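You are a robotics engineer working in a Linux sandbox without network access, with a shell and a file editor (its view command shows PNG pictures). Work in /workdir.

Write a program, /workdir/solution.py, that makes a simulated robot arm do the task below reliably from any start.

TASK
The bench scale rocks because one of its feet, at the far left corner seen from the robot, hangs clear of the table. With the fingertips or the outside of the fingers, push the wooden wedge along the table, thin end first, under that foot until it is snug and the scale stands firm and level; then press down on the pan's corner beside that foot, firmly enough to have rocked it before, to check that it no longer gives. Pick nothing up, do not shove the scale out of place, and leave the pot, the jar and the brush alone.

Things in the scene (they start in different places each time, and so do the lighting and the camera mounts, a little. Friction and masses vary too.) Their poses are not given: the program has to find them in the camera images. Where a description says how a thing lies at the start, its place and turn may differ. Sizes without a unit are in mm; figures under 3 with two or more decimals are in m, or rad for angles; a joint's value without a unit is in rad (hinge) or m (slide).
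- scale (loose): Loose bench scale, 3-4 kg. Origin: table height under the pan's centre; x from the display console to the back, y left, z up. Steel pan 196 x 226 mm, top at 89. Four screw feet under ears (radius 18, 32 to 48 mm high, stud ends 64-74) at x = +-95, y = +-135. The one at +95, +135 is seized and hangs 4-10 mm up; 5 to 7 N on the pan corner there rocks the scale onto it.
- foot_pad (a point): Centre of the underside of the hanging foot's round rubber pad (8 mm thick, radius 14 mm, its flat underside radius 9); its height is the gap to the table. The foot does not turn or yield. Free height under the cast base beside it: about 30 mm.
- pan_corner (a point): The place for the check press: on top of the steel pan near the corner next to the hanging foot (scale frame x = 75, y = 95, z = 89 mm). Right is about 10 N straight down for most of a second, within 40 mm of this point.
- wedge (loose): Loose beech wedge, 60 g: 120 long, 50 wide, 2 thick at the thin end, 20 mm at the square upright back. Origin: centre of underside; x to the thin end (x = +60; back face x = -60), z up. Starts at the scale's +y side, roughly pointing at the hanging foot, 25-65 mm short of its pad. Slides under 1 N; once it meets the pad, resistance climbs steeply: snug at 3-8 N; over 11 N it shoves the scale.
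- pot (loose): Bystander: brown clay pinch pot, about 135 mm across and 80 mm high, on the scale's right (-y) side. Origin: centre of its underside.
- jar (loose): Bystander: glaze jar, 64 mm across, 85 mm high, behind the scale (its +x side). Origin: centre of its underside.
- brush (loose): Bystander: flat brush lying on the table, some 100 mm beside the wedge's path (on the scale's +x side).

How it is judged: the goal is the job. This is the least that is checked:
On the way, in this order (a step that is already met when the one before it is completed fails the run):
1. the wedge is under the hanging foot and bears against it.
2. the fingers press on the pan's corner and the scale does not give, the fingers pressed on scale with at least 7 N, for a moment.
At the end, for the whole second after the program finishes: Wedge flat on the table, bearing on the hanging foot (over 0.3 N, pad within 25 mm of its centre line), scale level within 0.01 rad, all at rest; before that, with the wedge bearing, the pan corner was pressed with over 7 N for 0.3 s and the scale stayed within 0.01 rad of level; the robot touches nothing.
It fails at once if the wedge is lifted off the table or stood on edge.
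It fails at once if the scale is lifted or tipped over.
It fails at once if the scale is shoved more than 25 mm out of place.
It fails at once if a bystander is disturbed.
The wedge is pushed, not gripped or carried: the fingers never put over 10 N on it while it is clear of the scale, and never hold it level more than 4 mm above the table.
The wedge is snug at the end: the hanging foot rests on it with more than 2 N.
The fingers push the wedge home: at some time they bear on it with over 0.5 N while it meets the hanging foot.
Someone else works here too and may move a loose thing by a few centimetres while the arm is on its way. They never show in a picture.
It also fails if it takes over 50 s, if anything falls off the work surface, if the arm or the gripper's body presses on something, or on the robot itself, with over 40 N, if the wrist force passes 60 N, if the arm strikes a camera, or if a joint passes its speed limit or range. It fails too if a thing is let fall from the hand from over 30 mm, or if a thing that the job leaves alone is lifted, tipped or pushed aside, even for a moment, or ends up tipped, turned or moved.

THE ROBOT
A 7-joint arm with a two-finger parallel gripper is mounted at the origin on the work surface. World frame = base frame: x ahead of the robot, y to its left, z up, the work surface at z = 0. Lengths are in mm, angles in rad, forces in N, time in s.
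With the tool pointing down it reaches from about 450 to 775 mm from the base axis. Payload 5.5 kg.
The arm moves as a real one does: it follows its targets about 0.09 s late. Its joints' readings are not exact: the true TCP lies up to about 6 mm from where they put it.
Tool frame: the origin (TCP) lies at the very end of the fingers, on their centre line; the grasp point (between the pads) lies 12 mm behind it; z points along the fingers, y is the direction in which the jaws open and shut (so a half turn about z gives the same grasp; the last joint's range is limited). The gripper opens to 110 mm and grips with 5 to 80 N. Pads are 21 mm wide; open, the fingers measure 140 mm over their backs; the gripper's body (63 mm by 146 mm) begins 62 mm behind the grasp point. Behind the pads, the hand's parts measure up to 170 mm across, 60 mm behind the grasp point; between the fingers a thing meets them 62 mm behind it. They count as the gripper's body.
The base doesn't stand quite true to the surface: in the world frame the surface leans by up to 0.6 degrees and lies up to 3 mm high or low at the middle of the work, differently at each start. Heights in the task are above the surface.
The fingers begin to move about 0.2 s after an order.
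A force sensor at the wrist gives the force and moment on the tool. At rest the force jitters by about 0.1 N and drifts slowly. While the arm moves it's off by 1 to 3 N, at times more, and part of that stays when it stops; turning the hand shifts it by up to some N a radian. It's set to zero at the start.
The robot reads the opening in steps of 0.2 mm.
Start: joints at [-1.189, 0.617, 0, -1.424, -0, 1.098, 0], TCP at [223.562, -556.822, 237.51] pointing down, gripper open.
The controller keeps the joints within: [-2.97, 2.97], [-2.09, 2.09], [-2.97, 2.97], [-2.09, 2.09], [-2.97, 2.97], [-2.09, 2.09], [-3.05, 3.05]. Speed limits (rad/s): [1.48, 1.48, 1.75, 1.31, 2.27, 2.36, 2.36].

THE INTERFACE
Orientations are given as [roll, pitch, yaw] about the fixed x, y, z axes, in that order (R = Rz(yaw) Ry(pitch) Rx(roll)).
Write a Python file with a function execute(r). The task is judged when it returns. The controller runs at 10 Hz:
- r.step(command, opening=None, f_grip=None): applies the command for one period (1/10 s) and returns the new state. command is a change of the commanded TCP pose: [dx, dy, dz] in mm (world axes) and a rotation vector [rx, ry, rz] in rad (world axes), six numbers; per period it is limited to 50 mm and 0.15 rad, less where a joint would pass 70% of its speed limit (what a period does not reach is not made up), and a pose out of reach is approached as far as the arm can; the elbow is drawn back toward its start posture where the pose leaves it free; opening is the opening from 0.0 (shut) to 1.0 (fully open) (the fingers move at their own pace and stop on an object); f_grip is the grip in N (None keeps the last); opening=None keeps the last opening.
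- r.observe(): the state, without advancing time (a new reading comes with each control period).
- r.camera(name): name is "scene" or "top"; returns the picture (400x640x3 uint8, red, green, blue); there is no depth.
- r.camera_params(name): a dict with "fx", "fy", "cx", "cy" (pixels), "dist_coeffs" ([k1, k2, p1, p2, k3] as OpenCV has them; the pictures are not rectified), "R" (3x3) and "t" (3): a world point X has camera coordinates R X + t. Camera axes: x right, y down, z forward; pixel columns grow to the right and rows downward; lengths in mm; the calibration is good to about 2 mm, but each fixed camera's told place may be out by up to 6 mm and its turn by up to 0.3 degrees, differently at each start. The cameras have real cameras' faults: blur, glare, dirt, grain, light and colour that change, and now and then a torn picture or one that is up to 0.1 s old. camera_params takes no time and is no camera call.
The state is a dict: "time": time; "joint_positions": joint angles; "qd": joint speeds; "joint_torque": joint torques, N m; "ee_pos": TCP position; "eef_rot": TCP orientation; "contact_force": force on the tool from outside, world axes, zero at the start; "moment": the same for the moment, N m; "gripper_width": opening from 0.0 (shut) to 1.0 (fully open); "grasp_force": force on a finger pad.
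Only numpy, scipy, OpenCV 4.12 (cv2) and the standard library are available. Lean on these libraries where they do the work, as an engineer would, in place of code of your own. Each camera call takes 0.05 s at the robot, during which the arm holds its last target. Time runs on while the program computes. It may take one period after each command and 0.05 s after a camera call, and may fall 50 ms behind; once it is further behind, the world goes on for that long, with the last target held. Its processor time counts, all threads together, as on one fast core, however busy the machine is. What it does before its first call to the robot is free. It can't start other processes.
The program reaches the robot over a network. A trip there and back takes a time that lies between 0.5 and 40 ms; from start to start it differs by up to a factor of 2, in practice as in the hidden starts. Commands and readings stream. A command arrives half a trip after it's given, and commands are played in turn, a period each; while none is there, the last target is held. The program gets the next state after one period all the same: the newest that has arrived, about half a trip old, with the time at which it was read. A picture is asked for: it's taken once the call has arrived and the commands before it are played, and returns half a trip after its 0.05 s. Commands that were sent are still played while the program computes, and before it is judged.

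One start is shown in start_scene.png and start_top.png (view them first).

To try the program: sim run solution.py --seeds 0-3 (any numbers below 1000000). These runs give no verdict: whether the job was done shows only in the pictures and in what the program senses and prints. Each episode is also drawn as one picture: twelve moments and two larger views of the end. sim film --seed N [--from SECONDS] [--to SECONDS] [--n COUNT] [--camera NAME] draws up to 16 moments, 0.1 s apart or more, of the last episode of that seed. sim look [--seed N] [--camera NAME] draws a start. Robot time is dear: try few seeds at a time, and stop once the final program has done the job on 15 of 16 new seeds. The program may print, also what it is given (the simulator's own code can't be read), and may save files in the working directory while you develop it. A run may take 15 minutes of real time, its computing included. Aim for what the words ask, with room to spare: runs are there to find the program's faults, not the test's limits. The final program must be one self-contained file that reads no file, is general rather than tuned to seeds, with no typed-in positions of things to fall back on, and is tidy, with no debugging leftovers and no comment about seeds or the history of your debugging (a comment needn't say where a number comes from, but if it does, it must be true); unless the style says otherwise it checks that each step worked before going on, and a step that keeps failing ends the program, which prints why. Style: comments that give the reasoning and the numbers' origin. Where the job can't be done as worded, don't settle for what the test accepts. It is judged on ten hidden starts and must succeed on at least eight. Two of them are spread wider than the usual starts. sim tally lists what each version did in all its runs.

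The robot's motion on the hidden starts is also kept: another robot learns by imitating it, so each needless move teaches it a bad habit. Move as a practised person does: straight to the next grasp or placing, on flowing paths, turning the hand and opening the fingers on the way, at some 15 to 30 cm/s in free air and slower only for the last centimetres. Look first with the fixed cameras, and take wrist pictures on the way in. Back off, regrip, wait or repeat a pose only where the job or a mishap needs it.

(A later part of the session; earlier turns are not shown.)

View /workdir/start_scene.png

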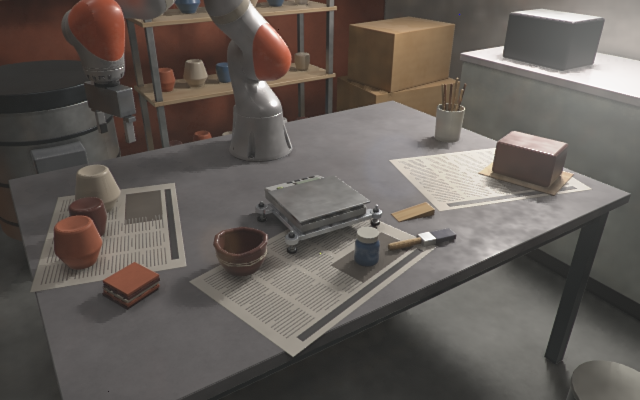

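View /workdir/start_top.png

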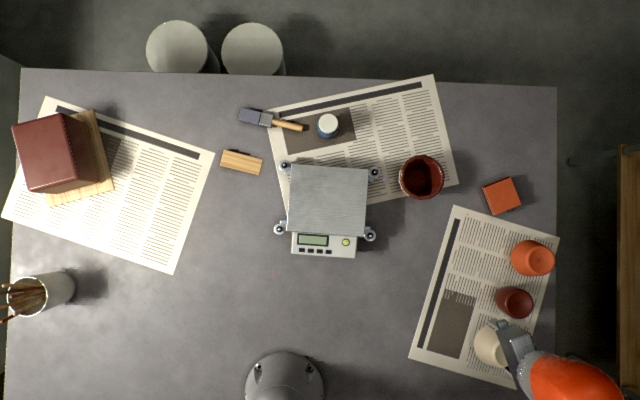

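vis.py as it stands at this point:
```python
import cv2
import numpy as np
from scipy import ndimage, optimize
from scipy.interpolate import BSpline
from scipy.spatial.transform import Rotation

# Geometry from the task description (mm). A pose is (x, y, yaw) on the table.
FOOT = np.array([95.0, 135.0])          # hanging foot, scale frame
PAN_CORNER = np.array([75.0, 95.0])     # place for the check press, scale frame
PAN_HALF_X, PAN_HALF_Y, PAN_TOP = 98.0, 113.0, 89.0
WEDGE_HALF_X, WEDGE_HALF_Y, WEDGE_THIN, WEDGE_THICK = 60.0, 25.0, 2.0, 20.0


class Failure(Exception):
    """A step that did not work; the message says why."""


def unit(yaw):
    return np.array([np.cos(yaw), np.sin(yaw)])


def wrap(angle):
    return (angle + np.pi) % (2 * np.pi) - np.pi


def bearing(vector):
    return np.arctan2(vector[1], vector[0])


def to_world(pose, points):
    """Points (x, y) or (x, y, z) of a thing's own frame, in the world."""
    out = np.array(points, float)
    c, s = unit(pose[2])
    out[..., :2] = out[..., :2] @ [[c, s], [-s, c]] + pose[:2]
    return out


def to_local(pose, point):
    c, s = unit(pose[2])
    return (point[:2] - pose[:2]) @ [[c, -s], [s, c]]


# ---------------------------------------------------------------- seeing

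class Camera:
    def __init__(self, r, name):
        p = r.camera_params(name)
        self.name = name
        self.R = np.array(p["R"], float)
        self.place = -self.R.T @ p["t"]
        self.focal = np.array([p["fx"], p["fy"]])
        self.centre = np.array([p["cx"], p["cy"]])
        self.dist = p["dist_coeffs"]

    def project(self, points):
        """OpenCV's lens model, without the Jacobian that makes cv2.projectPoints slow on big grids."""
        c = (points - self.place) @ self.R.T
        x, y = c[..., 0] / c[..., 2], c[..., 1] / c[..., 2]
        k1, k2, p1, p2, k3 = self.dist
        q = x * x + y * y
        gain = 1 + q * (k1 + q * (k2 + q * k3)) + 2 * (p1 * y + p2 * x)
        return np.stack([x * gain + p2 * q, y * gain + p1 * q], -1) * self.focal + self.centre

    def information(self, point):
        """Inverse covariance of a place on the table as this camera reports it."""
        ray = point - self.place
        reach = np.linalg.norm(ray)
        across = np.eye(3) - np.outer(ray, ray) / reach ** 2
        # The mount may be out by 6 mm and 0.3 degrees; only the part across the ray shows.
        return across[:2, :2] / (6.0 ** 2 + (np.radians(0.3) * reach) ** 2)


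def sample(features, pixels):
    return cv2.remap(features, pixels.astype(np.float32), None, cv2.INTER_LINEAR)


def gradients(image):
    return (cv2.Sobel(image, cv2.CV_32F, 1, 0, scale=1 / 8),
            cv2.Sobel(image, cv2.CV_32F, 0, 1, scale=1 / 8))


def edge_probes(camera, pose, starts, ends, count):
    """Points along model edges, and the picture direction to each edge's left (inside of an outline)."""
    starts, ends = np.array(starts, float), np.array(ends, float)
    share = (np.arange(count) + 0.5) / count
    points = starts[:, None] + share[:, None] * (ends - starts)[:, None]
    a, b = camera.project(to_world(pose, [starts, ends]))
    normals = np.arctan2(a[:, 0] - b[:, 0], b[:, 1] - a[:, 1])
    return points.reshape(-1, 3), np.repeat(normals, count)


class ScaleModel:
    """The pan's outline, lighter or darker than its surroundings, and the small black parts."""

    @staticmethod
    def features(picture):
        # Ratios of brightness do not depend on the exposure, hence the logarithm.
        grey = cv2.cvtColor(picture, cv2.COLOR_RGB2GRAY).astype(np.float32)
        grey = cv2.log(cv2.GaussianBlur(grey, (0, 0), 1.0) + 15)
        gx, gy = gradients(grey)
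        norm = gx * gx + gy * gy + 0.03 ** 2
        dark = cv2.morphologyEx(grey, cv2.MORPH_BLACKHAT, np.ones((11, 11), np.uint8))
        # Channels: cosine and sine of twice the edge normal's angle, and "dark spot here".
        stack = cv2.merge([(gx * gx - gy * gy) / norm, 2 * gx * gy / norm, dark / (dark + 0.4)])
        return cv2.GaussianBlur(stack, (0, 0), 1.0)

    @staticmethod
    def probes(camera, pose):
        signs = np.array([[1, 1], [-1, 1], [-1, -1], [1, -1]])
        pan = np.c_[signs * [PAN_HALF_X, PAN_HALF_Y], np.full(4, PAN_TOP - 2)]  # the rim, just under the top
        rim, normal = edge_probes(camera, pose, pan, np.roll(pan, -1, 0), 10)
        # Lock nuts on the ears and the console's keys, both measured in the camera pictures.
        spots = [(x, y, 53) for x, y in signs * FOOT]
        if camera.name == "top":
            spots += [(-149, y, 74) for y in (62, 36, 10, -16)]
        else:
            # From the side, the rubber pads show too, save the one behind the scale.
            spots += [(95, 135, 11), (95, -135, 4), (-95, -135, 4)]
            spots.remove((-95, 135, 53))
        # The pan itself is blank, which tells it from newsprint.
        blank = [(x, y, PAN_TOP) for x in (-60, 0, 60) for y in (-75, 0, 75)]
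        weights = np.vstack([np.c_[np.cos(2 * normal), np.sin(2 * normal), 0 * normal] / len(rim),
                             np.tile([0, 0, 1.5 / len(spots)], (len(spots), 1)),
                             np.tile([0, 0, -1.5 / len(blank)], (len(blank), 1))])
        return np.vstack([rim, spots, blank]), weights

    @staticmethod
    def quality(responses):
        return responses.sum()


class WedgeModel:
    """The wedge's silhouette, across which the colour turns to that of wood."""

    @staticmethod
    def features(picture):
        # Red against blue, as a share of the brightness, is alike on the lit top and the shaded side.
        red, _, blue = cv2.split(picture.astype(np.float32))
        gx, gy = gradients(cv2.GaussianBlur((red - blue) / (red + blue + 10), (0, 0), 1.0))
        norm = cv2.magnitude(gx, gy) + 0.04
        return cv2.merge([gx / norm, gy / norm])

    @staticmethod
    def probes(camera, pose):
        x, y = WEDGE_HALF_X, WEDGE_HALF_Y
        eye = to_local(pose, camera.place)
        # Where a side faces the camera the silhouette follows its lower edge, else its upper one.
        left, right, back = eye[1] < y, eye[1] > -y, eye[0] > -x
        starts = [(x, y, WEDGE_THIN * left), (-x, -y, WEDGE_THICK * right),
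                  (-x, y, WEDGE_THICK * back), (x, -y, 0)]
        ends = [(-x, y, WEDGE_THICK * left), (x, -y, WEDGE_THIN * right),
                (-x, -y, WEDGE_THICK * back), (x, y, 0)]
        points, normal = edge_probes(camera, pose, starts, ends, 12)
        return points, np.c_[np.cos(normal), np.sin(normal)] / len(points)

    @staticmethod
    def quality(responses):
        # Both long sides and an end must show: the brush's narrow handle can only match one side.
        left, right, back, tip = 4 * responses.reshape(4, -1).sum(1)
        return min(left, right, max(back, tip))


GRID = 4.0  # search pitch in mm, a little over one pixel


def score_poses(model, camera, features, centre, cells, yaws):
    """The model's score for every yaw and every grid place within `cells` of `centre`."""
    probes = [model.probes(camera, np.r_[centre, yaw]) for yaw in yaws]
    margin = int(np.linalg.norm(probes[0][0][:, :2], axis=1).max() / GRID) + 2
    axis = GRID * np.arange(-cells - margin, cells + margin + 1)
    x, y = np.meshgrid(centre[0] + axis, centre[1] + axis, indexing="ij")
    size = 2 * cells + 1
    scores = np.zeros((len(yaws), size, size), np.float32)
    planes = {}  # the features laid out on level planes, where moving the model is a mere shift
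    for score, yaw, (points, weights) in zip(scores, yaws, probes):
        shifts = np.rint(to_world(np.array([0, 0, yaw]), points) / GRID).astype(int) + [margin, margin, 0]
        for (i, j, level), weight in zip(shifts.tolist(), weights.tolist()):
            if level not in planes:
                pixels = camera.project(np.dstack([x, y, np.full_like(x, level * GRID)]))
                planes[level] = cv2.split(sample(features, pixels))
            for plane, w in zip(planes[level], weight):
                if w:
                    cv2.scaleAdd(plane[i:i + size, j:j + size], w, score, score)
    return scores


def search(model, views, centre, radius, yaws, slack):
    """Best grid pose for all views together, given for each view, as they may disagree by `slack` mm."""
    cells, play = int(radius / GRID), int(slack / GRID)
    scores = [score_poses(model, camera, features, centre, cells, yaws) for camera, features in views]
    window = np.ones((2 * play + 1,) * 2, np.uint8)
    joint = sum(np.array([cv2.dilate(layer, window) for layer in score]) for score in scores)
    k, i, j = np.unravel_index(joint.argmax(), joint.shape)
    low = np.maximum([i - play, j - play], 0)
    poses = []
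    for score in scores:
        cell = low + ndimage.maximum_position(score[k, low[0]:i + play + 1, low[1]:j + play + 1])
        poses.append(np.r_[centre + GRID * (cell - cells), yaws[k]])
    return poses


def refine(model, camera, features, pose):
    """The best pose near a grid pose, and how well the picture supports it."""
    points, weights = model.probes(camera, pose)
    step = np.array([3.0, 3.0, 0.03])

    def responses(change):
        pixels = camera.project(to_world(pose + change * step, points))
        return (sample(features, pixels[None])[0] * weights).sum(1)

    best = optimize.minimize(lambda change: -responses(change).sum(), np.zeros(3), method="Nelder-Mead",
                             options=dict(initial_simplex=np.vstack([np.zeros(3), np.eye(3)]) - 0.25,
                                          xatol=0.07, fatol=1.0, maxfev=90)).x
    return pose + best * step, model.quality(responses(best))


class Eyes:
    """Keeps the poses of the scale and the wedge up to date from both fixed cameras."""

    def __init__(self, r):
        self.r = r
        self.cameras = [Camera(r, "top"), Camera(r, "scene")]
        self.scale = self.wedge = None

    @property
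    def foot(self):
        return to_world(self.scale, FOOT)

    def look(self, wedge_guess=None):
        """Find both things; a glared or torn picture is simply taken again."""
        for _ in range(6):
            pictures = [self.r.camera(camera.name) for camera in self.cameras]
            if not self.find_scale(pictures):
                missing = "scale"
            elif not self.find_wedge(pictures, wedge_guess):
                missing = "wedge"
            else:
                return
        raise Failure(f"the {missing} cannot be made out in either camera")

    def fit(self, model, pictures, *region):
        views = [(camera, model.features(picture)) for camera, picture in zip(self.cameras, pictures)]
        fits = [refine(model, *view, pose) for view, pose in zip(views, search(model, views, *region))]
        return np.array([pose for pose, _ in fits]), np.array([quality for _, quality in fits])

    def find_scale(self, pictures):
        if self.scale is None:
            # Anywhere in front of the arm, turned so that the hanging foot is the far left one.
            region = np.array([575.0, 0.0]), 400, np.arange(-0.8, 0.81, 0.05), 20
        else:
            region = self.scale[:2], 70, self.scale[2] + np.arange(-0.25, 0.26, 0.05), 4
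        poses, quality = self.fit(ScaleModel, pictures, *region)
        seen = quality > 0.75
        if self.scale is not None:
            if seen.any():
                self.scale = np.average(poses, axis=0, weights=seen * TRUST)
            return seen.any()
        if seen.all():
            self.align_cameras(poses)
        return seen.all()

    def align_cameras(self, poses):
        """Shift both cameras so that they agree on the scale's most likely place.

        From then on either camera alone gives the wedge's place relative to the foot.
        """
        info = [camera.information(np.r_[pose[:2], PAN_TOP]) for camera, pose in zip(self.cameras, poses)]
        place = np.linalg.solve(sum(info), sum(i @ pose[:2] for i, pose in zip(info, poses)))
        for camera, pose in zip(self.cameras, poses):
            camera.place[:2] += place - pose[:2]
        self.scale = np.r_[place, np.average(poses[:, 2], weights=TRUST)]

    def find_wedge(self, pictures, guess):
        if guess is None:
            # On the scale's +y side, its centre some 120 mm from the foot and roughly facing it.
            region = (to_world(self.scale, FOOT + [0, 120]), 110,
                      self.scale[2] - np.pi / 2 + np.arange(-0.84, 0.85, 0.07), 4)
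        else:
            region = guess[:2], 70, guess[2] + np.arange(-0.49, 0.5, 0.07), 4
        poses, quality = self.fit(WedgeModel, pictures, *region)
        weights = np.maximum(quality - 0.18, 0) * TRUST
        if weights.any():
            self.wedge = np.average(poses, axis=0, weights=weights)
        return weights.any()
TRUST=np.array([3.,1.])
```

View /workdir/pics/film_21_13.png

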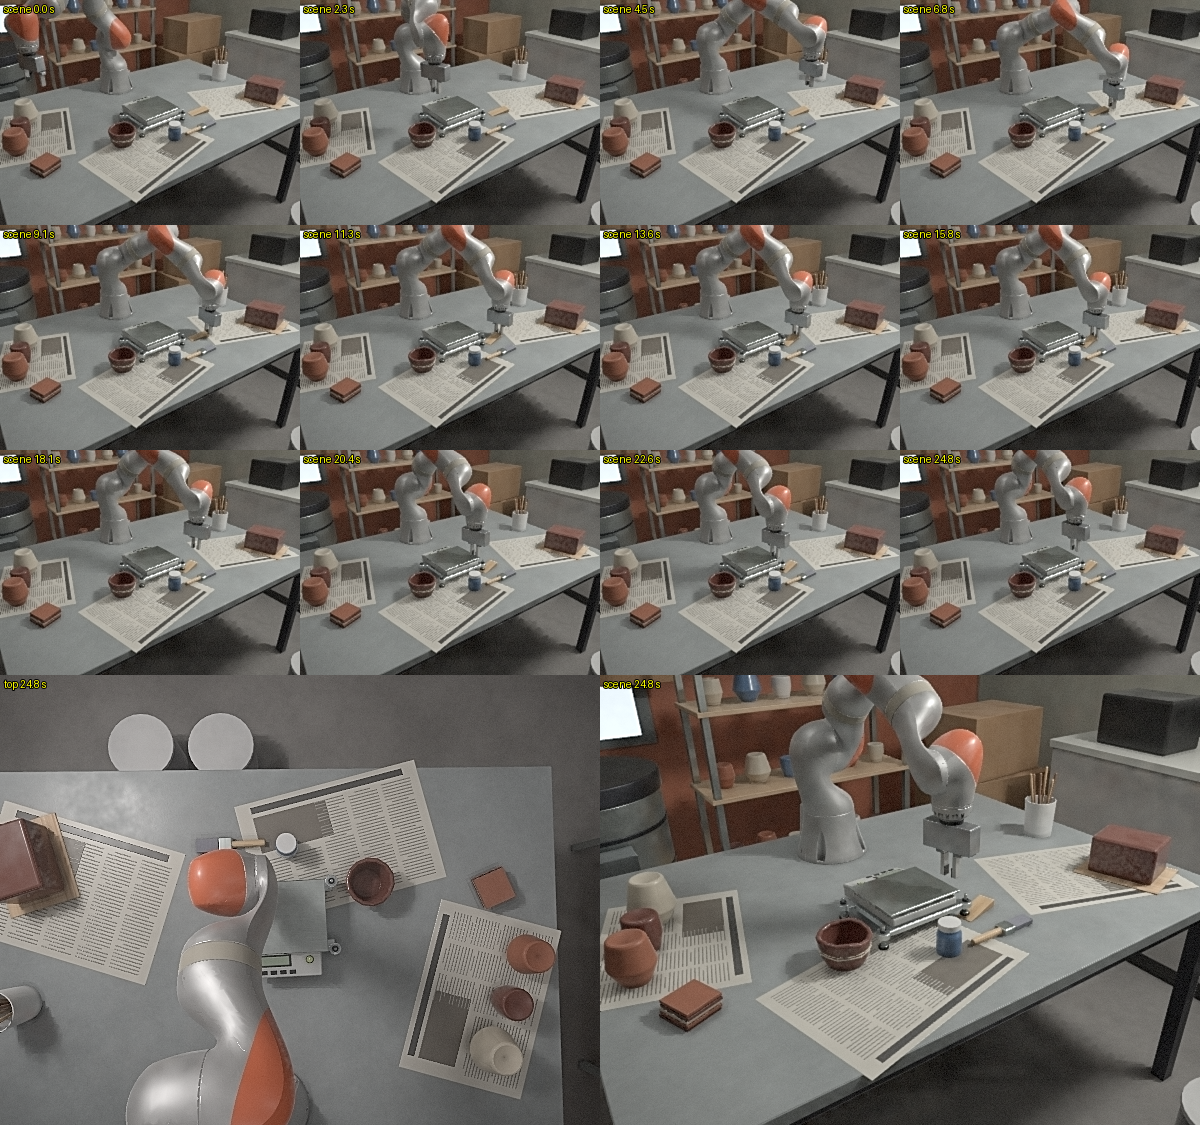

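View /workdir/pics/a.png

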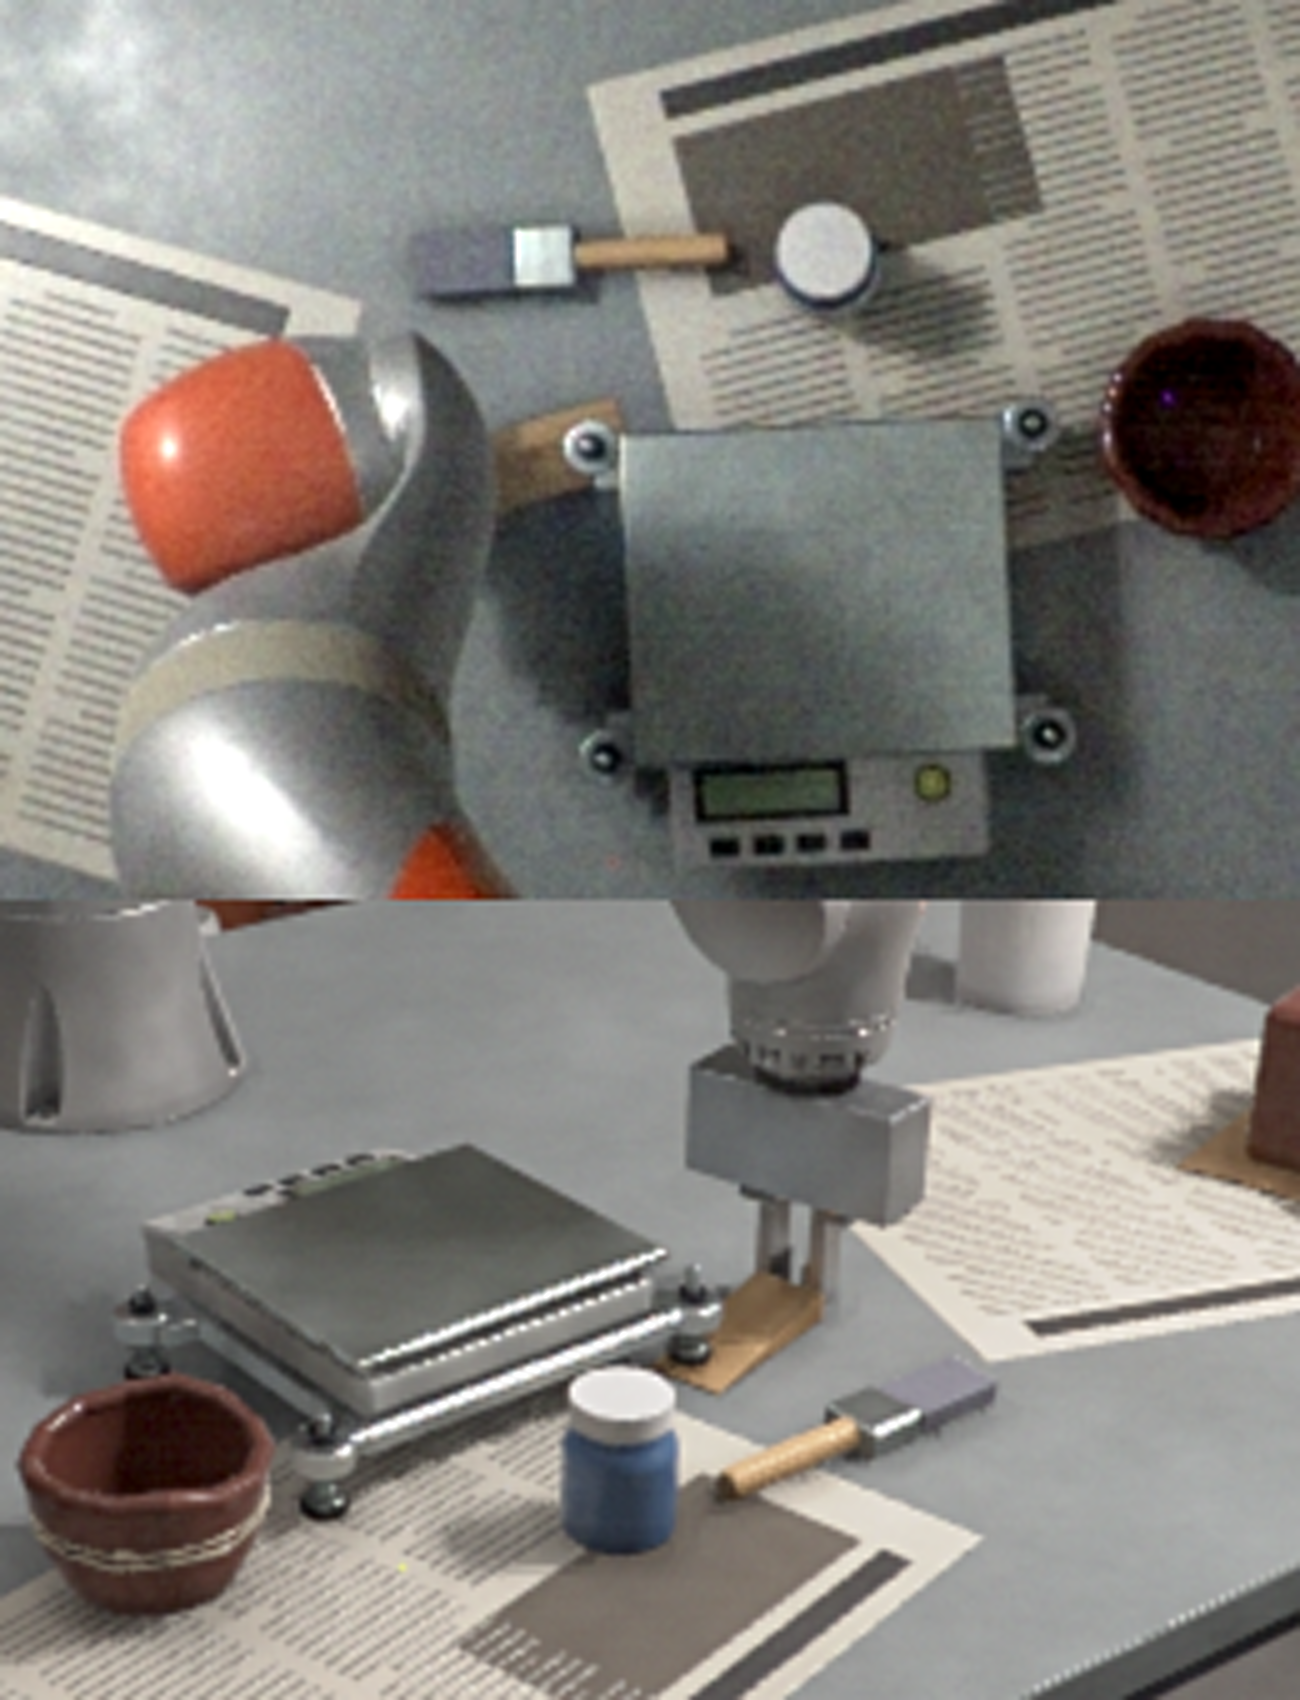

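```bash
cd /workdir; python3 - <<'E'
s=open('vis.py').read()
s='''"""Wedge a rocking bench scale's hanging foot, then press the pan's corner to check it.

Both fixed cameras are matched against models of the scale and the wedge. Two slightly parted
fingertips then push on the wedge's back like a blade, so that it follows the hand round a curve
onto the line to the foot. The last centimetres and the check press go by the wrist force.
Units: mm, rad, N, s.
"""
'''+s
s=s.replace("TRUST=np.array([3.,1.])\n","")
s=s.replace('''class Eyes:
    """Keeps the poses of the scale and the wedge up to date from both fixed cameras."""
''','''class Eyes:
    """Keeps the poses of the scale and the wedge up to date from both fixed cameras."""

    TRUST = np.array([3.0, 1.0])  # a top pixel covers 3 mm of table, a slanting scene pixel up to 7
    SCALE_SEEN = 0.75             # a clear view of the scale scores about 1.4
    WEDGE_SEEN = 0.2              # a clear view of the wedge about 0.5, a washed-out one about 0
''')
s=s.replace("* TRUST","* self.TRUST").replace("=TRUST","=self.TRUST").replace("quality > 0.75","quality > self.SCALE_SEEN").replace("quality - 0.18","quality - self.WEDGE_SEEN")
a=s.index("    def look(");b=s.index("    def fit(")
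s=s[:a]+'''    def glance(self, wedge_guess=None):
        """Update both poses from one pair of pictures; False if a thing could not be made out."""
        pictures = [self.r.camera(camera.name) for camera in self.cameras]
        return self.find_scale(pictures) and self.find_wedge(pictures, wedge_guess)

    def look(self):
        """Find both things. Glare and exposure change with each picture, so trying again helps."""
        if not any(self.glance() for _ in range(10)):
            raise Failure("the cameras do not show both the scale and the wedge")

'''+s[b:]
s+='''

# ---------------------------------------------------------------- moving

PERIOD = 0.1
FREE_SPEED, PUSH_SPEED = 290.0, 60.0  # mm/s; at 60 the wedge coasts under 1 mm when the hand stops
ACCELERATION = 600.0                  # mm/s^2: full speed in half a second
TURN_LEVER = 120.0                    # a turn of 1 rad is paced like this many mm of travel
MAX_TURN_RATE = 1.2                   # rad/s, inside the controller's 0.15 rad a period
UP = np.array([0.0, 0.0, 1.0, 0.0])


def curve(*points):
    """A flowing path from the first hand pose to the last, drawn towards those between."""
    degree = min(3, len(points) - 1)
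    knots = np.r_[np.zeros(degree), np.linspace(0, 1, len(points) - degree + 1), np.ones(degree)]
    return BSpline(knots, np.array(points), degree)(np.linspace(0, 1, 200))


class Arm:
    """The hand points down throughout. Its pose is (x, y, z, heading), the jaws across the heading."""

    def __init__(self, r):
        self.r = r
        self.opening = None
        self.state = r.observe()
        self.pose = self.measured_pose()

    @property
    def force(self):
        return np.array(self.state["contact_force"])

    def measured_pose(self):
        # The heading is the tool's -x axis, the one that starts nearest to the push direction.
        return np.r_[self.state["ee_pos"], wrap(self.state["eef_rot"][2] - np.pi)]

    def part_fingers(self, gap):
        self.opening = gap / 110.0

    def step(self, pose):
        change = pose - self.pose
        self.state = self.r.step([*change[:3], 0.0, 0.0, change[3]], opening=self.opening)
        self.pose = np.array(pose)

    def resync(self):
        """After a standstill: the controller drops what it cannot reach, so go on from where the hand is."""
        self.state = self.r.observe()
        if np.linalg.norm(self.state["ee_pos"] - self.pose[:3]) > 3:
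            self.pose = self.measured_pose()

    def follow(self, path, speed, force_limit):
        """Run along a path from rest to rest; False if a force over the limit stopped it."""
        moves = np.diff(path, axis=0) * [1, 1, 1, TURN_LEVER]
        lengths = np.linalg.norm(moves, axis=1)
        keep = lengths > 1e-6
        if not keep.any():
            return True
        speed = np.broadcast_to(speed, len(path))[1:][keep]
        path, lengths = path[np.r_[True, keep]], lengths[keep]
        tangents = moves[keep] / lengths[:, None]
        bend = np.linalg.norm(np.diff(tangents, axis=0), axis=1) / lengths[1:]
        speed = np.minimum(speed, MAX_TURN_RATE * TURN_LEVER / (abs(tangents[:, 3]) + 1e-9))
        # Slow down for bends, though not below the pushing pace: the arm's lag rounds those.
        cornering = np.maximum(ACCELERATION / (bend + 1e-9), PUSH_SPEED ** 2)
        squared = np.r_[0, np.minimum(speed[:-1] ** 2, cornering), 0]
        ramp = 2 * ACCELERATION * np.r_[0, np.cumsum(lengths)]
        squared = np.minimum(np.minimum.accumulate(squared - ramp) + ramp,
                             np.minimum.accumulate((squared + ramp)[::-1])[::-1] - ramp)
        pace = np.sqrt(np.maximum(squared, 1.0))
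        times = np.r_[0, np.cumsum(2 * lengths / (pace[1:] + pace[:-1]))]
        rest = self.force
        for t in np.linspace(0, times[-1], int(np.ceil(times[-1] / PERIOD)) + 1)[1:]:
            self.step(np.array([np.interp(t, times, column) for column in path.T]))
            if np.linalg.norm(self.force - rest) > force_limit:
                self.step(self.measured_pose())
                return False
        return True

    def fly(self, *points):
        # 20 N is clear of the sensor's error in motion plus the release of a press.
        if not self.follow(curve(self.pose, *points), FREE_SPEED, 20.0):
            raise Failure("the hand ran into something on its way")

    def feel(self, direction, stride, reach):
        """Creep on until something resists; returns the sensor's reading without load, or None."""
        readings = [self.force]
        for _ in range(int(reach / stride)):
            self.step(self.pose + stride * direction)
            # The sensor drifts, so its zero comes from the last second. Creeping, it jitters by 0.3 N.
            zero = np.median(readings[-12:], axis=0)
            if self.load(direction, zero) > 1.5 and len(readings) > 2 or self.load(direction, zero) > 4:
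                return zero
            readings.append(self.force)
        return None

    def load(self, direction, zero):
        return (zero - self.force) @ direction[:3]
'''
open('head.py','w').write(s)
E
python3 - <<'E'
s=open('/workdir/head.py').read()
s=s[:s.index("    def feel(")].replace("from scipy.spatial.transform import Rotation\n","")
s+='''    def bear(self, direction, stride, reach, target, stiffness, periods, give):
        """Creep on until something resists, then bear on it with `target` N for some periods.

        Returns how far the hand went on after the first touch. Returns None if nothing was met
        within `reach`, or if the thing went on yielding for more than `give`.
        """
        axis, start = direction[:3], self.pose
        free = [self.force]
        touch, advance, held = None, stride, 0
        for _ in range(int(reach / stride) + 40):
            self.step(self.pose + advance * direction)
            # The sensor drifts, so its zero is taken from the latest readings without load.
            load = (np.median(free[-15:], axis=0) - self.force) @ axis
            depth = (self.state["ee_pos"] - start[:3]) @ axis
            if load < 1.2:  # four times the jitter at a creep
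                if depth > reach:
                    return None
                free.append(self.force)
                touch, advance, held = None, stride, 0
                continue
            touch = depth if touch is None else touch
            if depth - touch > give:
                return None
            held += load > 0.9 * target
            if held >= periods:
                return depth - touch
            # The arm runs a period late, so most of the last advance is still to show in the force.
            advance = np.clip(0.7 * ((target - load) / stiffness - 0.9 * advance), -stride, stride)
        return None


# ---------------------------------------------------------------- the job

FINGER_HALF = 10.5                       # half a pad's width
CONTACT_X = -WEDGE_HALF_X - FINGER_HALF  # the TCP in the wedge's frame while it pushes
CLEARANCE = 18.0      # room when coming down behind the wedge: camera and arm may be out by 12 together
PUSH_GAP = 20.0       # with two 15 mm fingers, a blade as wide as the wedge
PUSH_HEIGHT = 10.0    # halfway up the back face, leaving room both ways for the table's and arm's errors
HOVER_HEIGHT = 42.0   # over the wedge, wherever someone may have moved it
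HEIGHT_DOUBT = 10.0   # the table's height and lean and the arm's error together

# The wedge is steered like a cart with its axle at AXLE_X. By a balance of friction moments, on
# this radius the push acts 17 mm off the middle of the back and 20 degrees off its normal, so
# both fingers stay in touch and do not slip.
AXLE_X, STEER_RADIUS = 20.0, 100.0
MAX_STEER = 0.6       # a longer arc would swing the wedge's back out towards the brush
# A gap of 4 to 10 mm is filled with the foot at x = 56 to 16 in the wedge's frame.
FIRST_BITE, LAST_BITE = 56.0, 16.0
CREEP_FROM = FIRST_BITE + 10.0
ON_LINE = 16.0        # this far off the centre line, the pad's flat (radius 9) is still all on the wedge


def hand_at(pose, x, y, height, turn=0.0):
    return np.r_[to_world(pose, [x, y]), height, pose[2] + turn]


def hover_pose(wedge):
    return hand_at(wedge, CONTACT_X - CLEARANCE, 0, HOVER_HEIGHT)


def at_height(hand, height):
    return np.r_[hand[:2], height, hand[3]]


def ahead(hand):
    return np.r_[unit(hand[3]), 0.0, 0.0]


def plan_push(wedge, foot):
    """Wedge poses along an arc until it points at the foot, then straight on to just short of it."""
    poses = [wedge]
    while True:
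        pose = poses[-1]
        x, y = to_local(pose, foot)
        if x <= CREEP_FROM:
            return poses
        turn = np.clip(np.arctan2(y, x - AXLE_X), -1 / STEER_RADIUS, 1 / STEER_RADIUS)  # for 1 mm of travel
        yaw = np.clip(pose[2] + turn, wedge[2] - MAX_STEER, wedge[2] + MAX_STEER)
        poses.append(np.r_[to_world(pose, [AXLE_X + 1, 0]) - AXLE_X * unit(yaw), yaw])


def reach_over(arm, eyes):
    """One sweep from the start to behind the wedge, round the robot's base and well over the scale."""
    goal = hover_pose(eyes.wedge)
    middle = (arm.pose + goal) / 2
    middle[:2] *= max(1.0, 620 / np.linalg.norm(middle[:2]))  # keeps the path outside the 450 mm inner reach
    arm.part_fingers(PUSH_GAP)
    arm.fly(at_height(middle, PAN_TOP + 110), at_height(goal, PAN_TOP + 70), goal)


def feel_table(arm):
    """The table's height as the arm reads it, by a light touch. The contact takes about 30 N per mm."""
    if arm.bear(-UP, 0.5, arm.pose[2] + 1.5 * HEIGHT_DOUBT, 4.0, 30.0, 1, 3.0) is None:
        raise Failure("the fingers did not find the table")
    return arm.state["ee_pos"][2]


def swing_wedge(arm, eyes):
    """Point the wedge at the foot by a push on its side, when it is too far out to be steered.

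    Returns the table's height, which has to be felt, as the side is only 10 mm high at mid-length.
    """
    wedge = eyes.wedge
    # Turning about a point behind the wedge, all of it slides one way and it stays against both
    # fingers, which stand either side of its centre of mass.
    pivot_x, mass_x = -90.0, -16.0
    pivot = to_world(wedge, [pivot_x, 0])
    turn = wrap(bearing(eyes.foot - pivot) - wedge[2])
    side, flank = -np.sign(turn), WEDGE_HALF_Y + FINGER_HALF
    beside = hand_at(wedge, mass_x, side * (flank + 12), HEIGHT_DOUBT, np.pi / 2)
    arm.part_fingers(2 * PUSH_GAP)
    arm.fly(at_height(beside, HOVER_HEIGHT + 15), at_height(beside, HOVER_HEIGHT), beside)
    table = feel_table(arm)
    arm.fly(at_height(beside, table + 3))
    sweep = [hand_at(np.r_[pivot, wedge[2] + angle], mass_x - pivot_x, side * flank, table + 3, np.pi / 2)
             for angle in np.linspace(0, turn, 40)]
    arm.follow(np.vstack([curve(arm.pose, sweep[0]), sweep]), PUSH_SPEED, 6.0)
    away = arm.pose + 10 * side * ahead(arm.pose)
    goal = hover_pose(np.r_[pivot - pivot_x * unit(wedge[2] + turn), wedge[2] + turn])
    arm.part_fingers(PUSH_GAP)
    arm.fly(away, at_height(away, HOVER_HEIGHT), at_height(away, HOVER_HEIGHT + 15), goal)
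    return table


def slide_to_foot(arm, eyes, height):
    """Come down behind the wedge and steer it up to the foot in one move; True if it got there."""
    push = np.array([hand_at(pose, CONTACT_X, 0, height) for pose in plan_push(eyes.wedge, eyes.foot)])
    hover = hover_pose(eyes.wedge)
    landing = at_height(hover, height)
    # If the wedge has been moved, stay above it until the hand is behind it again.
    detour = [hover, hover] if np.linalg.norm(hover[:2] - arm.pose[:2]) > 8 else []
    way_down = curve(arm.pose, *detour, landing, landing, push[0])
    speed = np.r_[np.linspace(FREE_SPEED / 2, PUSH_SPEED, len(way_down)), np.full(len(push), PUSH_SPEED)]
    if not arm.follow(np.vstack([way_down, push]), speed, 7.0):
        return False
    expected = np.r_[arm.pose[:2] - CONTACT_X * unit(arm.pose[3]), arm.pose[3]]
    if not eyes.glance(expected):
        # The arm and the jar can hide the wedge from both cameras; the force will tell where it is.
        eyes.wedge = expected
    arm.resync()
    x, y = to_local(eyes.wedge, eyes.foot)
    return x < CREEP_FROM + CLEARANCE and abs(y) < ON_LINE


def drive_home(arm, eyes):
    """Creep on until the wedge is snug; True if the force rose where the foot should be."""
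    reach = to_local(eyes.wedge, eyes.foot)[0] - LAST_BITE + 15
    # 7 N is the firm end of snug (3 to 8 N) and well short of shoving (11 N). The force climbs by
    # some 2.5 N per mm, so 10 mm without getting there means that something slides.
    return arm.bear(ahead(arm.pose), 1.3, reach, 7.0, 2.5, 3, 10.0) is not None


def seat_wedge(arm, eyes):
    """From above the wedge's back: look afresh, as things may have been moved, and push it home."""
    height = PUSH_HEIGHT
    for attempt in range(3):
        eyes.look()
        arm.resync()
        miss = to_local(plan_push(eyes.wedge, eyes.foot)[-1], eyes.foot)[1]
        if abs(miss) > ON_LINE - 6:  # 6 mm is kept in hand for the cameras' error
            height = swing_wedge(arm, eyes) + PUSH_HEIGHT
            eyes.look()
            arm.resync()
        elif attempt:
            # The fingers may have skimmed the wedge or scraped the table, so take the height by touch.
            hover = hover_pose(eyes.wedge)
            arm.fly(hover, hover, at_height(hover, 1.5 * HEIGHT_DOUBT))
            height = feel_table(arm) + PUSH_HEIGHT
            arm.fly(at_height(arm.pose, height))
        if slide_to_foot(arm, eyes, height) and drive_home(arm, eyes):
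            return
        print("The wedge did not go home; backing off.")
        back = arm.pose - CLEARANCE * ahead(arm.pose)
        arm.follow(curve(arm.pose, back + 10 * UP, at_height(back, HOVER_HEIGHT)), FREE_SPEED, np.inf)
    raise Failure("the wedge would not go snug under the foot in three tries")


def press_corner(arm, eyes):
    """Arc from the wedge onto the pan's corner and press with 10 N for 0.8 s; True if it stands firm."""
    back = arm.pose - 12 * ahead(arm.pose)
    corner = np.r_[to_world(eyes.scale, PAN_CORNER), PAN_TOP + HEIGHT_DOUBT, arm.pose[3]]
    arm.part_fingers(2.0)  # all but shut, so that both tips land on the same spot
    arm.fly(back + 10 * UP, at_height(back, PAN_TOP + 45), at_height(corner, PAN_TOP + 45), corner)
    # Arm and pan take about 20 N per mm, so 0.5 mm a period meets the pan with about the force wanted.
    sunk = arm.bear(-UP, 0.5, 2.5 * HEIGHT_DOUBT, 10.0, 20.0, 8, 3.0)
    arm.fly(at_height(arm.pose, PAN_TOP + 40))
    # The corner lies 116 mm from the rocking axis, so a tilt of 0.01 rad would lower it by over 1 mm.
    return sunk is not None and sunk < 1.0


def wedge_scale(r):
    arm, eyes = Arm(r), Eyes(r)
    eyes.look()
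    reach_over(arm, eyes)
    seat_wedge(arm, eyes)
    if press_corner(arm, eyes):
        return
    print("The corner did not stand firm; back to the wedge.")
    goal = hover_pose(eyes.wedge)
    arm.part_fingers(PUSH_GAP)
    arm.fly(at_height(goal, PAN_TOP + 60), goal)
    seat_wedge(arm, eyes)
    if not press_corner(arm, eyes):
        raise Failure("the pan's corner still gives after a second push on the wedge")


def execute(r):
    cv2.setNumThreads(1)  # all threads' time counts, so more of them only add overhead
    try:
        wedge_scale(r)
        print("Done: the wedge is snug and the pan's corner stands firm.")
    except Failure as reason:
        print(f"Stopped: {reason}.")
'''
open('/workdir/solution.py','w').write(s)
E
cat > dbg_tail.py <<'E'

# ---- development wrappers
np.set_printoptions(precision=2,suppress=True,linewidth=220)
_fit=Eyes.fit
def fit(self,m,p,*a):
    o=_fit(self,m,p,*a); self.__dict__.setdefault('log',{})[m.__name__]=o; self.pics=p; return o
Eyes.fit=fit
_gl=Eyes.glance
def gl(self,g=None):
    ok=_gl(self,g); G['e']=self
    w=self.log.get('WedgeModel')
    print('look %.1f'%self.r.observe()['time'],ok,'S',self.scale,self.log['ScaleModel'][1],'W',self.wedge,w[1],'foot',to_local(self.wedge,self.foot),[to_local(p,self.foot).round().tolist() for p in w[0]], '' if g is None else ('exp',self.wedge-g))
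    return ok
Eyes.glance=gl
G={'L':[]}
_st=Arm.step
def st(self,p):
    _st(self,p);G['L'].append(self.state);G['a']=self
Arm.step=st
_b=Arm.bear
def b(self,d,*a):
    n=len(G['L']);o=_b(self,d,*a);L=G['L'][n:]
    f=np.array([-s['contact_force']@d[:3] for s in L]);m=np.array([np.cross(d[:3],s['moment'])[2] for s in L])/.19
    print(' bear','down' if d[2] else 'push',len(L),o and round(o,2),'z %.1f'%L[-1]['ee_pos'][2],'sd %.2f'%f[:-12].std() if len(f)>13 else '',(f-np.median(f[:max(3,len(f)-12)][-15:]))[-13:].round(1))
    if not d[2]: print('    mom',(m-np.median(m[:4]))[-9:].round(1),'pos',np.array([s['ee_pos']@d[:3] for s in L])[-9:]);G['home']=self.pose.copy()
    return o
Arm.bear=b
_ex=execute
def execute(r):
    _ex(r); e=G['e'];a=G['a'];e.glance(e.wedge)
    if PROBE:
        h=G['home'];bk=h-12*ahead(h);a.part_fingers(20)
        a.fly(at_height(bk,150),at_height(bk,60),bk)
        for _ in range(3):a.step(a.pose)
        m0=a.state['moment'];o=[]
        a.fly(h-6*ahead(h))
        for _ in range(17):
            a.step(a.pose+.4*ahead(h));o.append((a.state['ee_pos']@ahead(h)[:3],np.cross(ahead(h)[:3],a.state['moment']-m0)[2]/.19))
        print('probe',np.array(o).T[:,5:])
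E
(cat solution.py dbg_tail.py; echo PROBE=1) > dbg.py; sim run dbg.py --seeds 0-3
```

```text
seed 0: ran (21.49 s, 0.08 s of it while the program computed)
  peaks (forces smoothed over 0.04 s; joint_speed as a share of its limit): {'wrist_N': 25.69, 'joint_speed': 0.46}
  printed:
    look 0.2 True S [ 552.21 -142.62   -0.05] [1.37 1.43] W [671.58 126.42  -1.52] [0.5  0.59] foot [138.02 -24.44] [[137.0, -25.0], [140.0, -22.0]] 
    look 4.2 True S [ 552.19 -142.31   -0.05] [1.34 1.32] W [672.18 126.21  -1.53] [0.47 0.6 ] foot [137.65 -24.35] [[137.0, -25.0], [140.0, -22.0]] 
    look 6.5 True S [ 552.28 -142.02   -0.05] [1.38 1.36] W [657.12  69.42  -1.74] [0.15 0.49] foot [80.95 10.91] [[78.0, 7.0], [81.0, 11.0]] ('exp', array([-8.69, 17.57,  0.01]))
     bear push 49 None z 10.1 sd 2.56 [ 0.1 -0.1  0.2  0.3  0.2  0.3  0.1  0.4  0.3 -0.1  0.3 -0.   0.1]
        mom [5.7 5.9 5.7 5.8 5.7 5.9 5.8 5.7 5.8] pos [-212.89 -212.63 -212.36 -212.1  -211.83 -211.61 -211.33 -211.03 -210.79]
    The wedge did not go home; backing off.
    look 12.1 True S [ 550.38 -149.97   -0.06] [1.41 1.4 ] W [650.93  32.29  -1.73] [0.09 0.5 ] foot [52.12 10.5 ] [[28.0, 11.0], [52.0, 11.0]] 
     bear down 16 0.0 z 2.8 sd 0.29 [ 0.1 -0.4  0.4 -0.1 -0.  -0.2 -0.2  0.1  0.1 -0.  -0.   0.1 21.9]
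    Stopped: the hand ran into something on its way.
    look 16.0 True S [ 550.72 -150.1    -0.06] [1.28 1.33] W [650.47  35.91  -1.73] [-0.02  0.46] foot [56.15 12.73] [[58.0, 17.0], [56.0, 13.0]] ('exp', array([-0.46,  3.62, -0.  ]))
    probe [[-213.9  -213.5  -213.09 -212.69 -212.29 -211.89 -211.5  -211.1  -210.73 -210.6  -210.41 -210.03]
     [   0.15    0.17    0.14    0.1     0.23    0.19    0.14    0.11    2.      4.9     6.24    6.28]]
seed 1: ran (29.77 s, 0.08 s of it while the program computed)
  peaks (forces smoothed over 0.04 s; joint_speed as a share of its limit): {'wrist_N': 5.37, 'joint_speed': 0.51}
  printed:
    look 0.2 True S [620.22  10.45   0.29] [1.4  1.54] W [627.38 276.96  -1.29] [0.48 0.47] foot [117.85  12.24] [[117.0, 14.0], [121.0, 6.0]] 
    look 4.5 True S [620.02  10.5    0.3 ] [1.39 1.52] W [627.09 277.01  -1.29] [0.47 0.46] foot [117.78  11.97] [[117.0, 14.0], [121.0, 7.0]] 
    look 6.5 True S [620.1   10.59   0.3 ] [1.41 1.4 ] W [648.05 244.31  -1.09] [0.42 0.44] foot [ 78.88 -14.93] [[78.0, -12.0], [82.0, -23.0]] ('exp', array([ 2.9 , 17.03,  0.07]))
     bear push 67 None z 10.0 sd 2.07 [-0.3 -0.3  0.  -0.  -0.1  0.2  0.3  0.2  0.4  0.1 -0.   0.3  0.2]
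        mom [5.1 5.2 5.1 5.3 5.2 5.1 5.2 5.1 5.1] pos [41.19 41.56 41.92 42.24 42.55 42.85 43.15 43.52 43.85]
    The wedge did not go home; backing off.
    look 13.9 True S [621.42   4.88   0.28] [1.35 1.34] W [676.47 185.9   -1.1 ] [0.3  0.27] foot [ 21.48 -12.6 ] [[21.0, -13.0], [25.0, -12.0]] 
     bear down 84 None z 6.5 sd 0.21 [-0.   0.   0.1 -0.  -0.1  0.2  0.   0.2 -0.1  0.3  0.  -0.1 -0.2]
    Stopped: the fingers did not find the table.
    look 24.2 True S [621.78   4.96   0.28] [1.37 1.31] W [673.99 187.82  -1.11] [0.15 0.28] foot [ 25.02 -10.14] [[18.0, -14.0], [25.0, -10.0]] ('exp', array([-2.48,  1.92, -0.01]))
    probe [[40.63 41.03 41.44 41.83 42.23 42.63 43.03 43.43 43.83 44.07 44.21 44.54]
     [-0.14 -0.03 -0.06 -0.02 -0.05 -0.08 -0.02 -0.05 -0.03  3.21  5.19  5.43]]
seed 2: ran (31.66 s, 0.11 s of it while the program computed)
  peaks (forces smoothed over 0.04 s; joint_speed as a share of its limit): {'wrist_N': 19.05, 'joint_speed': 0.36}
  printed:
    look 0.2 True S [ 563.8  -213.09   -0.02] [1.55 1.49] W [664.95  51.3   -1.74] [0.54 0.58] foot [130.03  18.87] [[129.0, 17.0], [133.0, 25.0]] 
    look 4.0 True S [ 563.28 -212.33   -0.02] [1.34 1.4 ] W [664.67  46.46  -1.77] [0.43 0.59] foot [123.9   20.51] [[120.0, 19.0], [132.0, 24.0]] 
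    look 6.2 True S [ 563.81 -212.5    -0.02] [1.42 1.4 ] W [656.03  -6.03  -1.41] [0.28 0.44] foot [73.22 -6.42] [[71.0, -9.0], [75.0, -4.0]] ('exp', array([-3.19,  7.99,  0.14]))
     bear push 72 None z 10.0 sd 2.87 [ 0.1 -0.4  0.2 -0.3  0.1 -0.3 -0.2 -0.2 -0.2 -0.2 -0.1  0.2 -0.2]
        mom [6.4 6.3 6.5 6.2 6.3 6.3 6.3 6.2 6.3] pos [-2.11 -1.85 -1.72 -1.45 -1.27 -1.04 -0.85 -0.64 -0.47]
    The wedge did not go home; backing off.
    look 14.1 True S [ 562.26 -218.64   -0.04] [1.34 1.34] W [658.65 -43.19  -1.54] [0.08 0.46] foot [44.25  2.14] [[34.0, -6.0], [44.0, 2.0]] 
     bear down 32 0.0 z -0.3 sd 0.31 [-0.2 -0.2  0.  -0.3 -0.4 -0.4 -0.3 -0.3 -0.2 -0.1 -0.4 -0.4 14.2]
    look 18.8 True S [ 562.44 -218.55   -0.04] [1.36 1.33] W [658.88 -43.73  -1.54] [0.04 0.46] foot [43.48  1.98] [[34.0, -6.0], [43.0, 2.0]] ('exp', array([ 0.23, -0.54, -0.  ]))
     bear push 25 3.3 z 9.7 sd 2.40 [5.8 5.4 5.9 5.6 6.1 5.7 6.2 5.9 5.9 5.8 6.2 6.1 6.2]
        mom [6.6 6.2 6.6 6.3 6.4 6.4 6.4 6.4 6.4] pos [ 9.8  10.07 10.15 10.38 10.48 10.68 10.81 11.   11.1 ]
     bear down 32 -0.05 z 87.3 sd 0.24 [-0.2  0.1 -0.  -0.3 -0.7 13.3 17.9 12.9 11.4 10.  10.  10.  10. ]
    Done: the wedge is snug and the pan's corner stands firm.
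    look 26.7 True S [ 563.15 -220.47   -0.04] [0.71 1.34] W [665.18 -49.43  -1.47] [0.31 0.47] foot [39.1  -6.08] [[35.0, -12.0], [44.0, 1.0]] ('exp', array([ 6.29, -5.7 ,  0.06]))
    probe [[ 7.82  8.23  8.62  9.02  9.43  9.83 10.23 10.62 11.03 11.15 11.3  11.64]
     [ 0.01 -0.02 -0.07 -0.03 -0.07  0.   -0.02 -0.    0.51  4.49  6.65  6.57]]
seed 3: ran (20.86 s, 0.11 s of it while the program computed)
  peaks (forces smoothed over 0.04 s; joint_speed as a share of its limit): {'wrist_N': 29.18, 'joint_speed': 0.39}
  printed:
    look 0.2 True S [438.51 -86.86   0.16] [1.37 1.51] W [475.48 173.53  -1.5 ] [0.59 0.58] foot [113.79  27.12] [[113.0, 29.0], [116.0, 22.0]] 
    look 4.2 True S [438.54 -86.75   0.16] [1.35 1.55] W [475.21 173.21  -1.51] [0.63 0.58] foot [113.37  28.53] [[112.0, 30.0], [117.0, 23.0]] 
    look 6.4 True S [438.12 -86.67   0.16] [1.37 1.51] W [479.77 129.77  -1.15] [0.45 0.39] foot [74.4  -0.11] [[76.0, 0.0], [67.0, -1.0]] ('exp', array([-3.77,  8.61, -0.  ]))
     bear push 41 None z 10.0 sd 2.28 [ 0.   0.5  0.1  0.3 -0.1  0.1 -0.2  0.5  0.  -0.1 -0.1  0.4  0.1]
        mom [5.7 5.8 5.7 5.8 5.7 5.8 5.8 5.8 5.7] pos [36.57 36.77 37.09 37.34 37.65 37.81 38.12 38.39 38.67]
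    The wedge did not go home; backing off.
    look 11.3 True S [439.21 -91.57   0.14] [1.43 1.39] W [493.66 102.28  -1.12] [0.5  0.27] foot [50.65 -2.39] [[50.0, -2.0], [58.0, -2.0]] 
     bear down 38 0.0 z -3.3 sd 0.19 [ 0.  -0.2  0.  -0.1 -0.2  0.1  0.1  0.   0.2 -0.1  0.1 -0.2 23.1]
    Stopped: the hand ran into something on its way.
    look 16.0 True S [439.13 -92.54   0.14] [1.37 1.41] W [481.32 126.59  -1.11] [0.47 0.36] foot [79.64 -2.51] [[77.0, -1.0], [91.0, -13.0]] ('exp', array([-12.34,  24.31,   0.01]))
    probe [[35.2  35.59 35.99 36.39 36.79 37.2  37.59 38.   38.4  38.77 38.92 39.21]
     [-0.05 -0.01 -0.06 -0.04 -0.02  0.06  0.01  0.02  0.1   2.32  5.54  5.82]]
seed 0 drawn, picture: /workdir/pics/film_25_0.png
seed 1 drawn, picture: /workdir/pics/film_25_1.png
seed 2 drawn, picture: /workdir/pics/film_25_2.png
seed 3 drawn, picture: /workdir/pics/film_25_3.png
4 run
```

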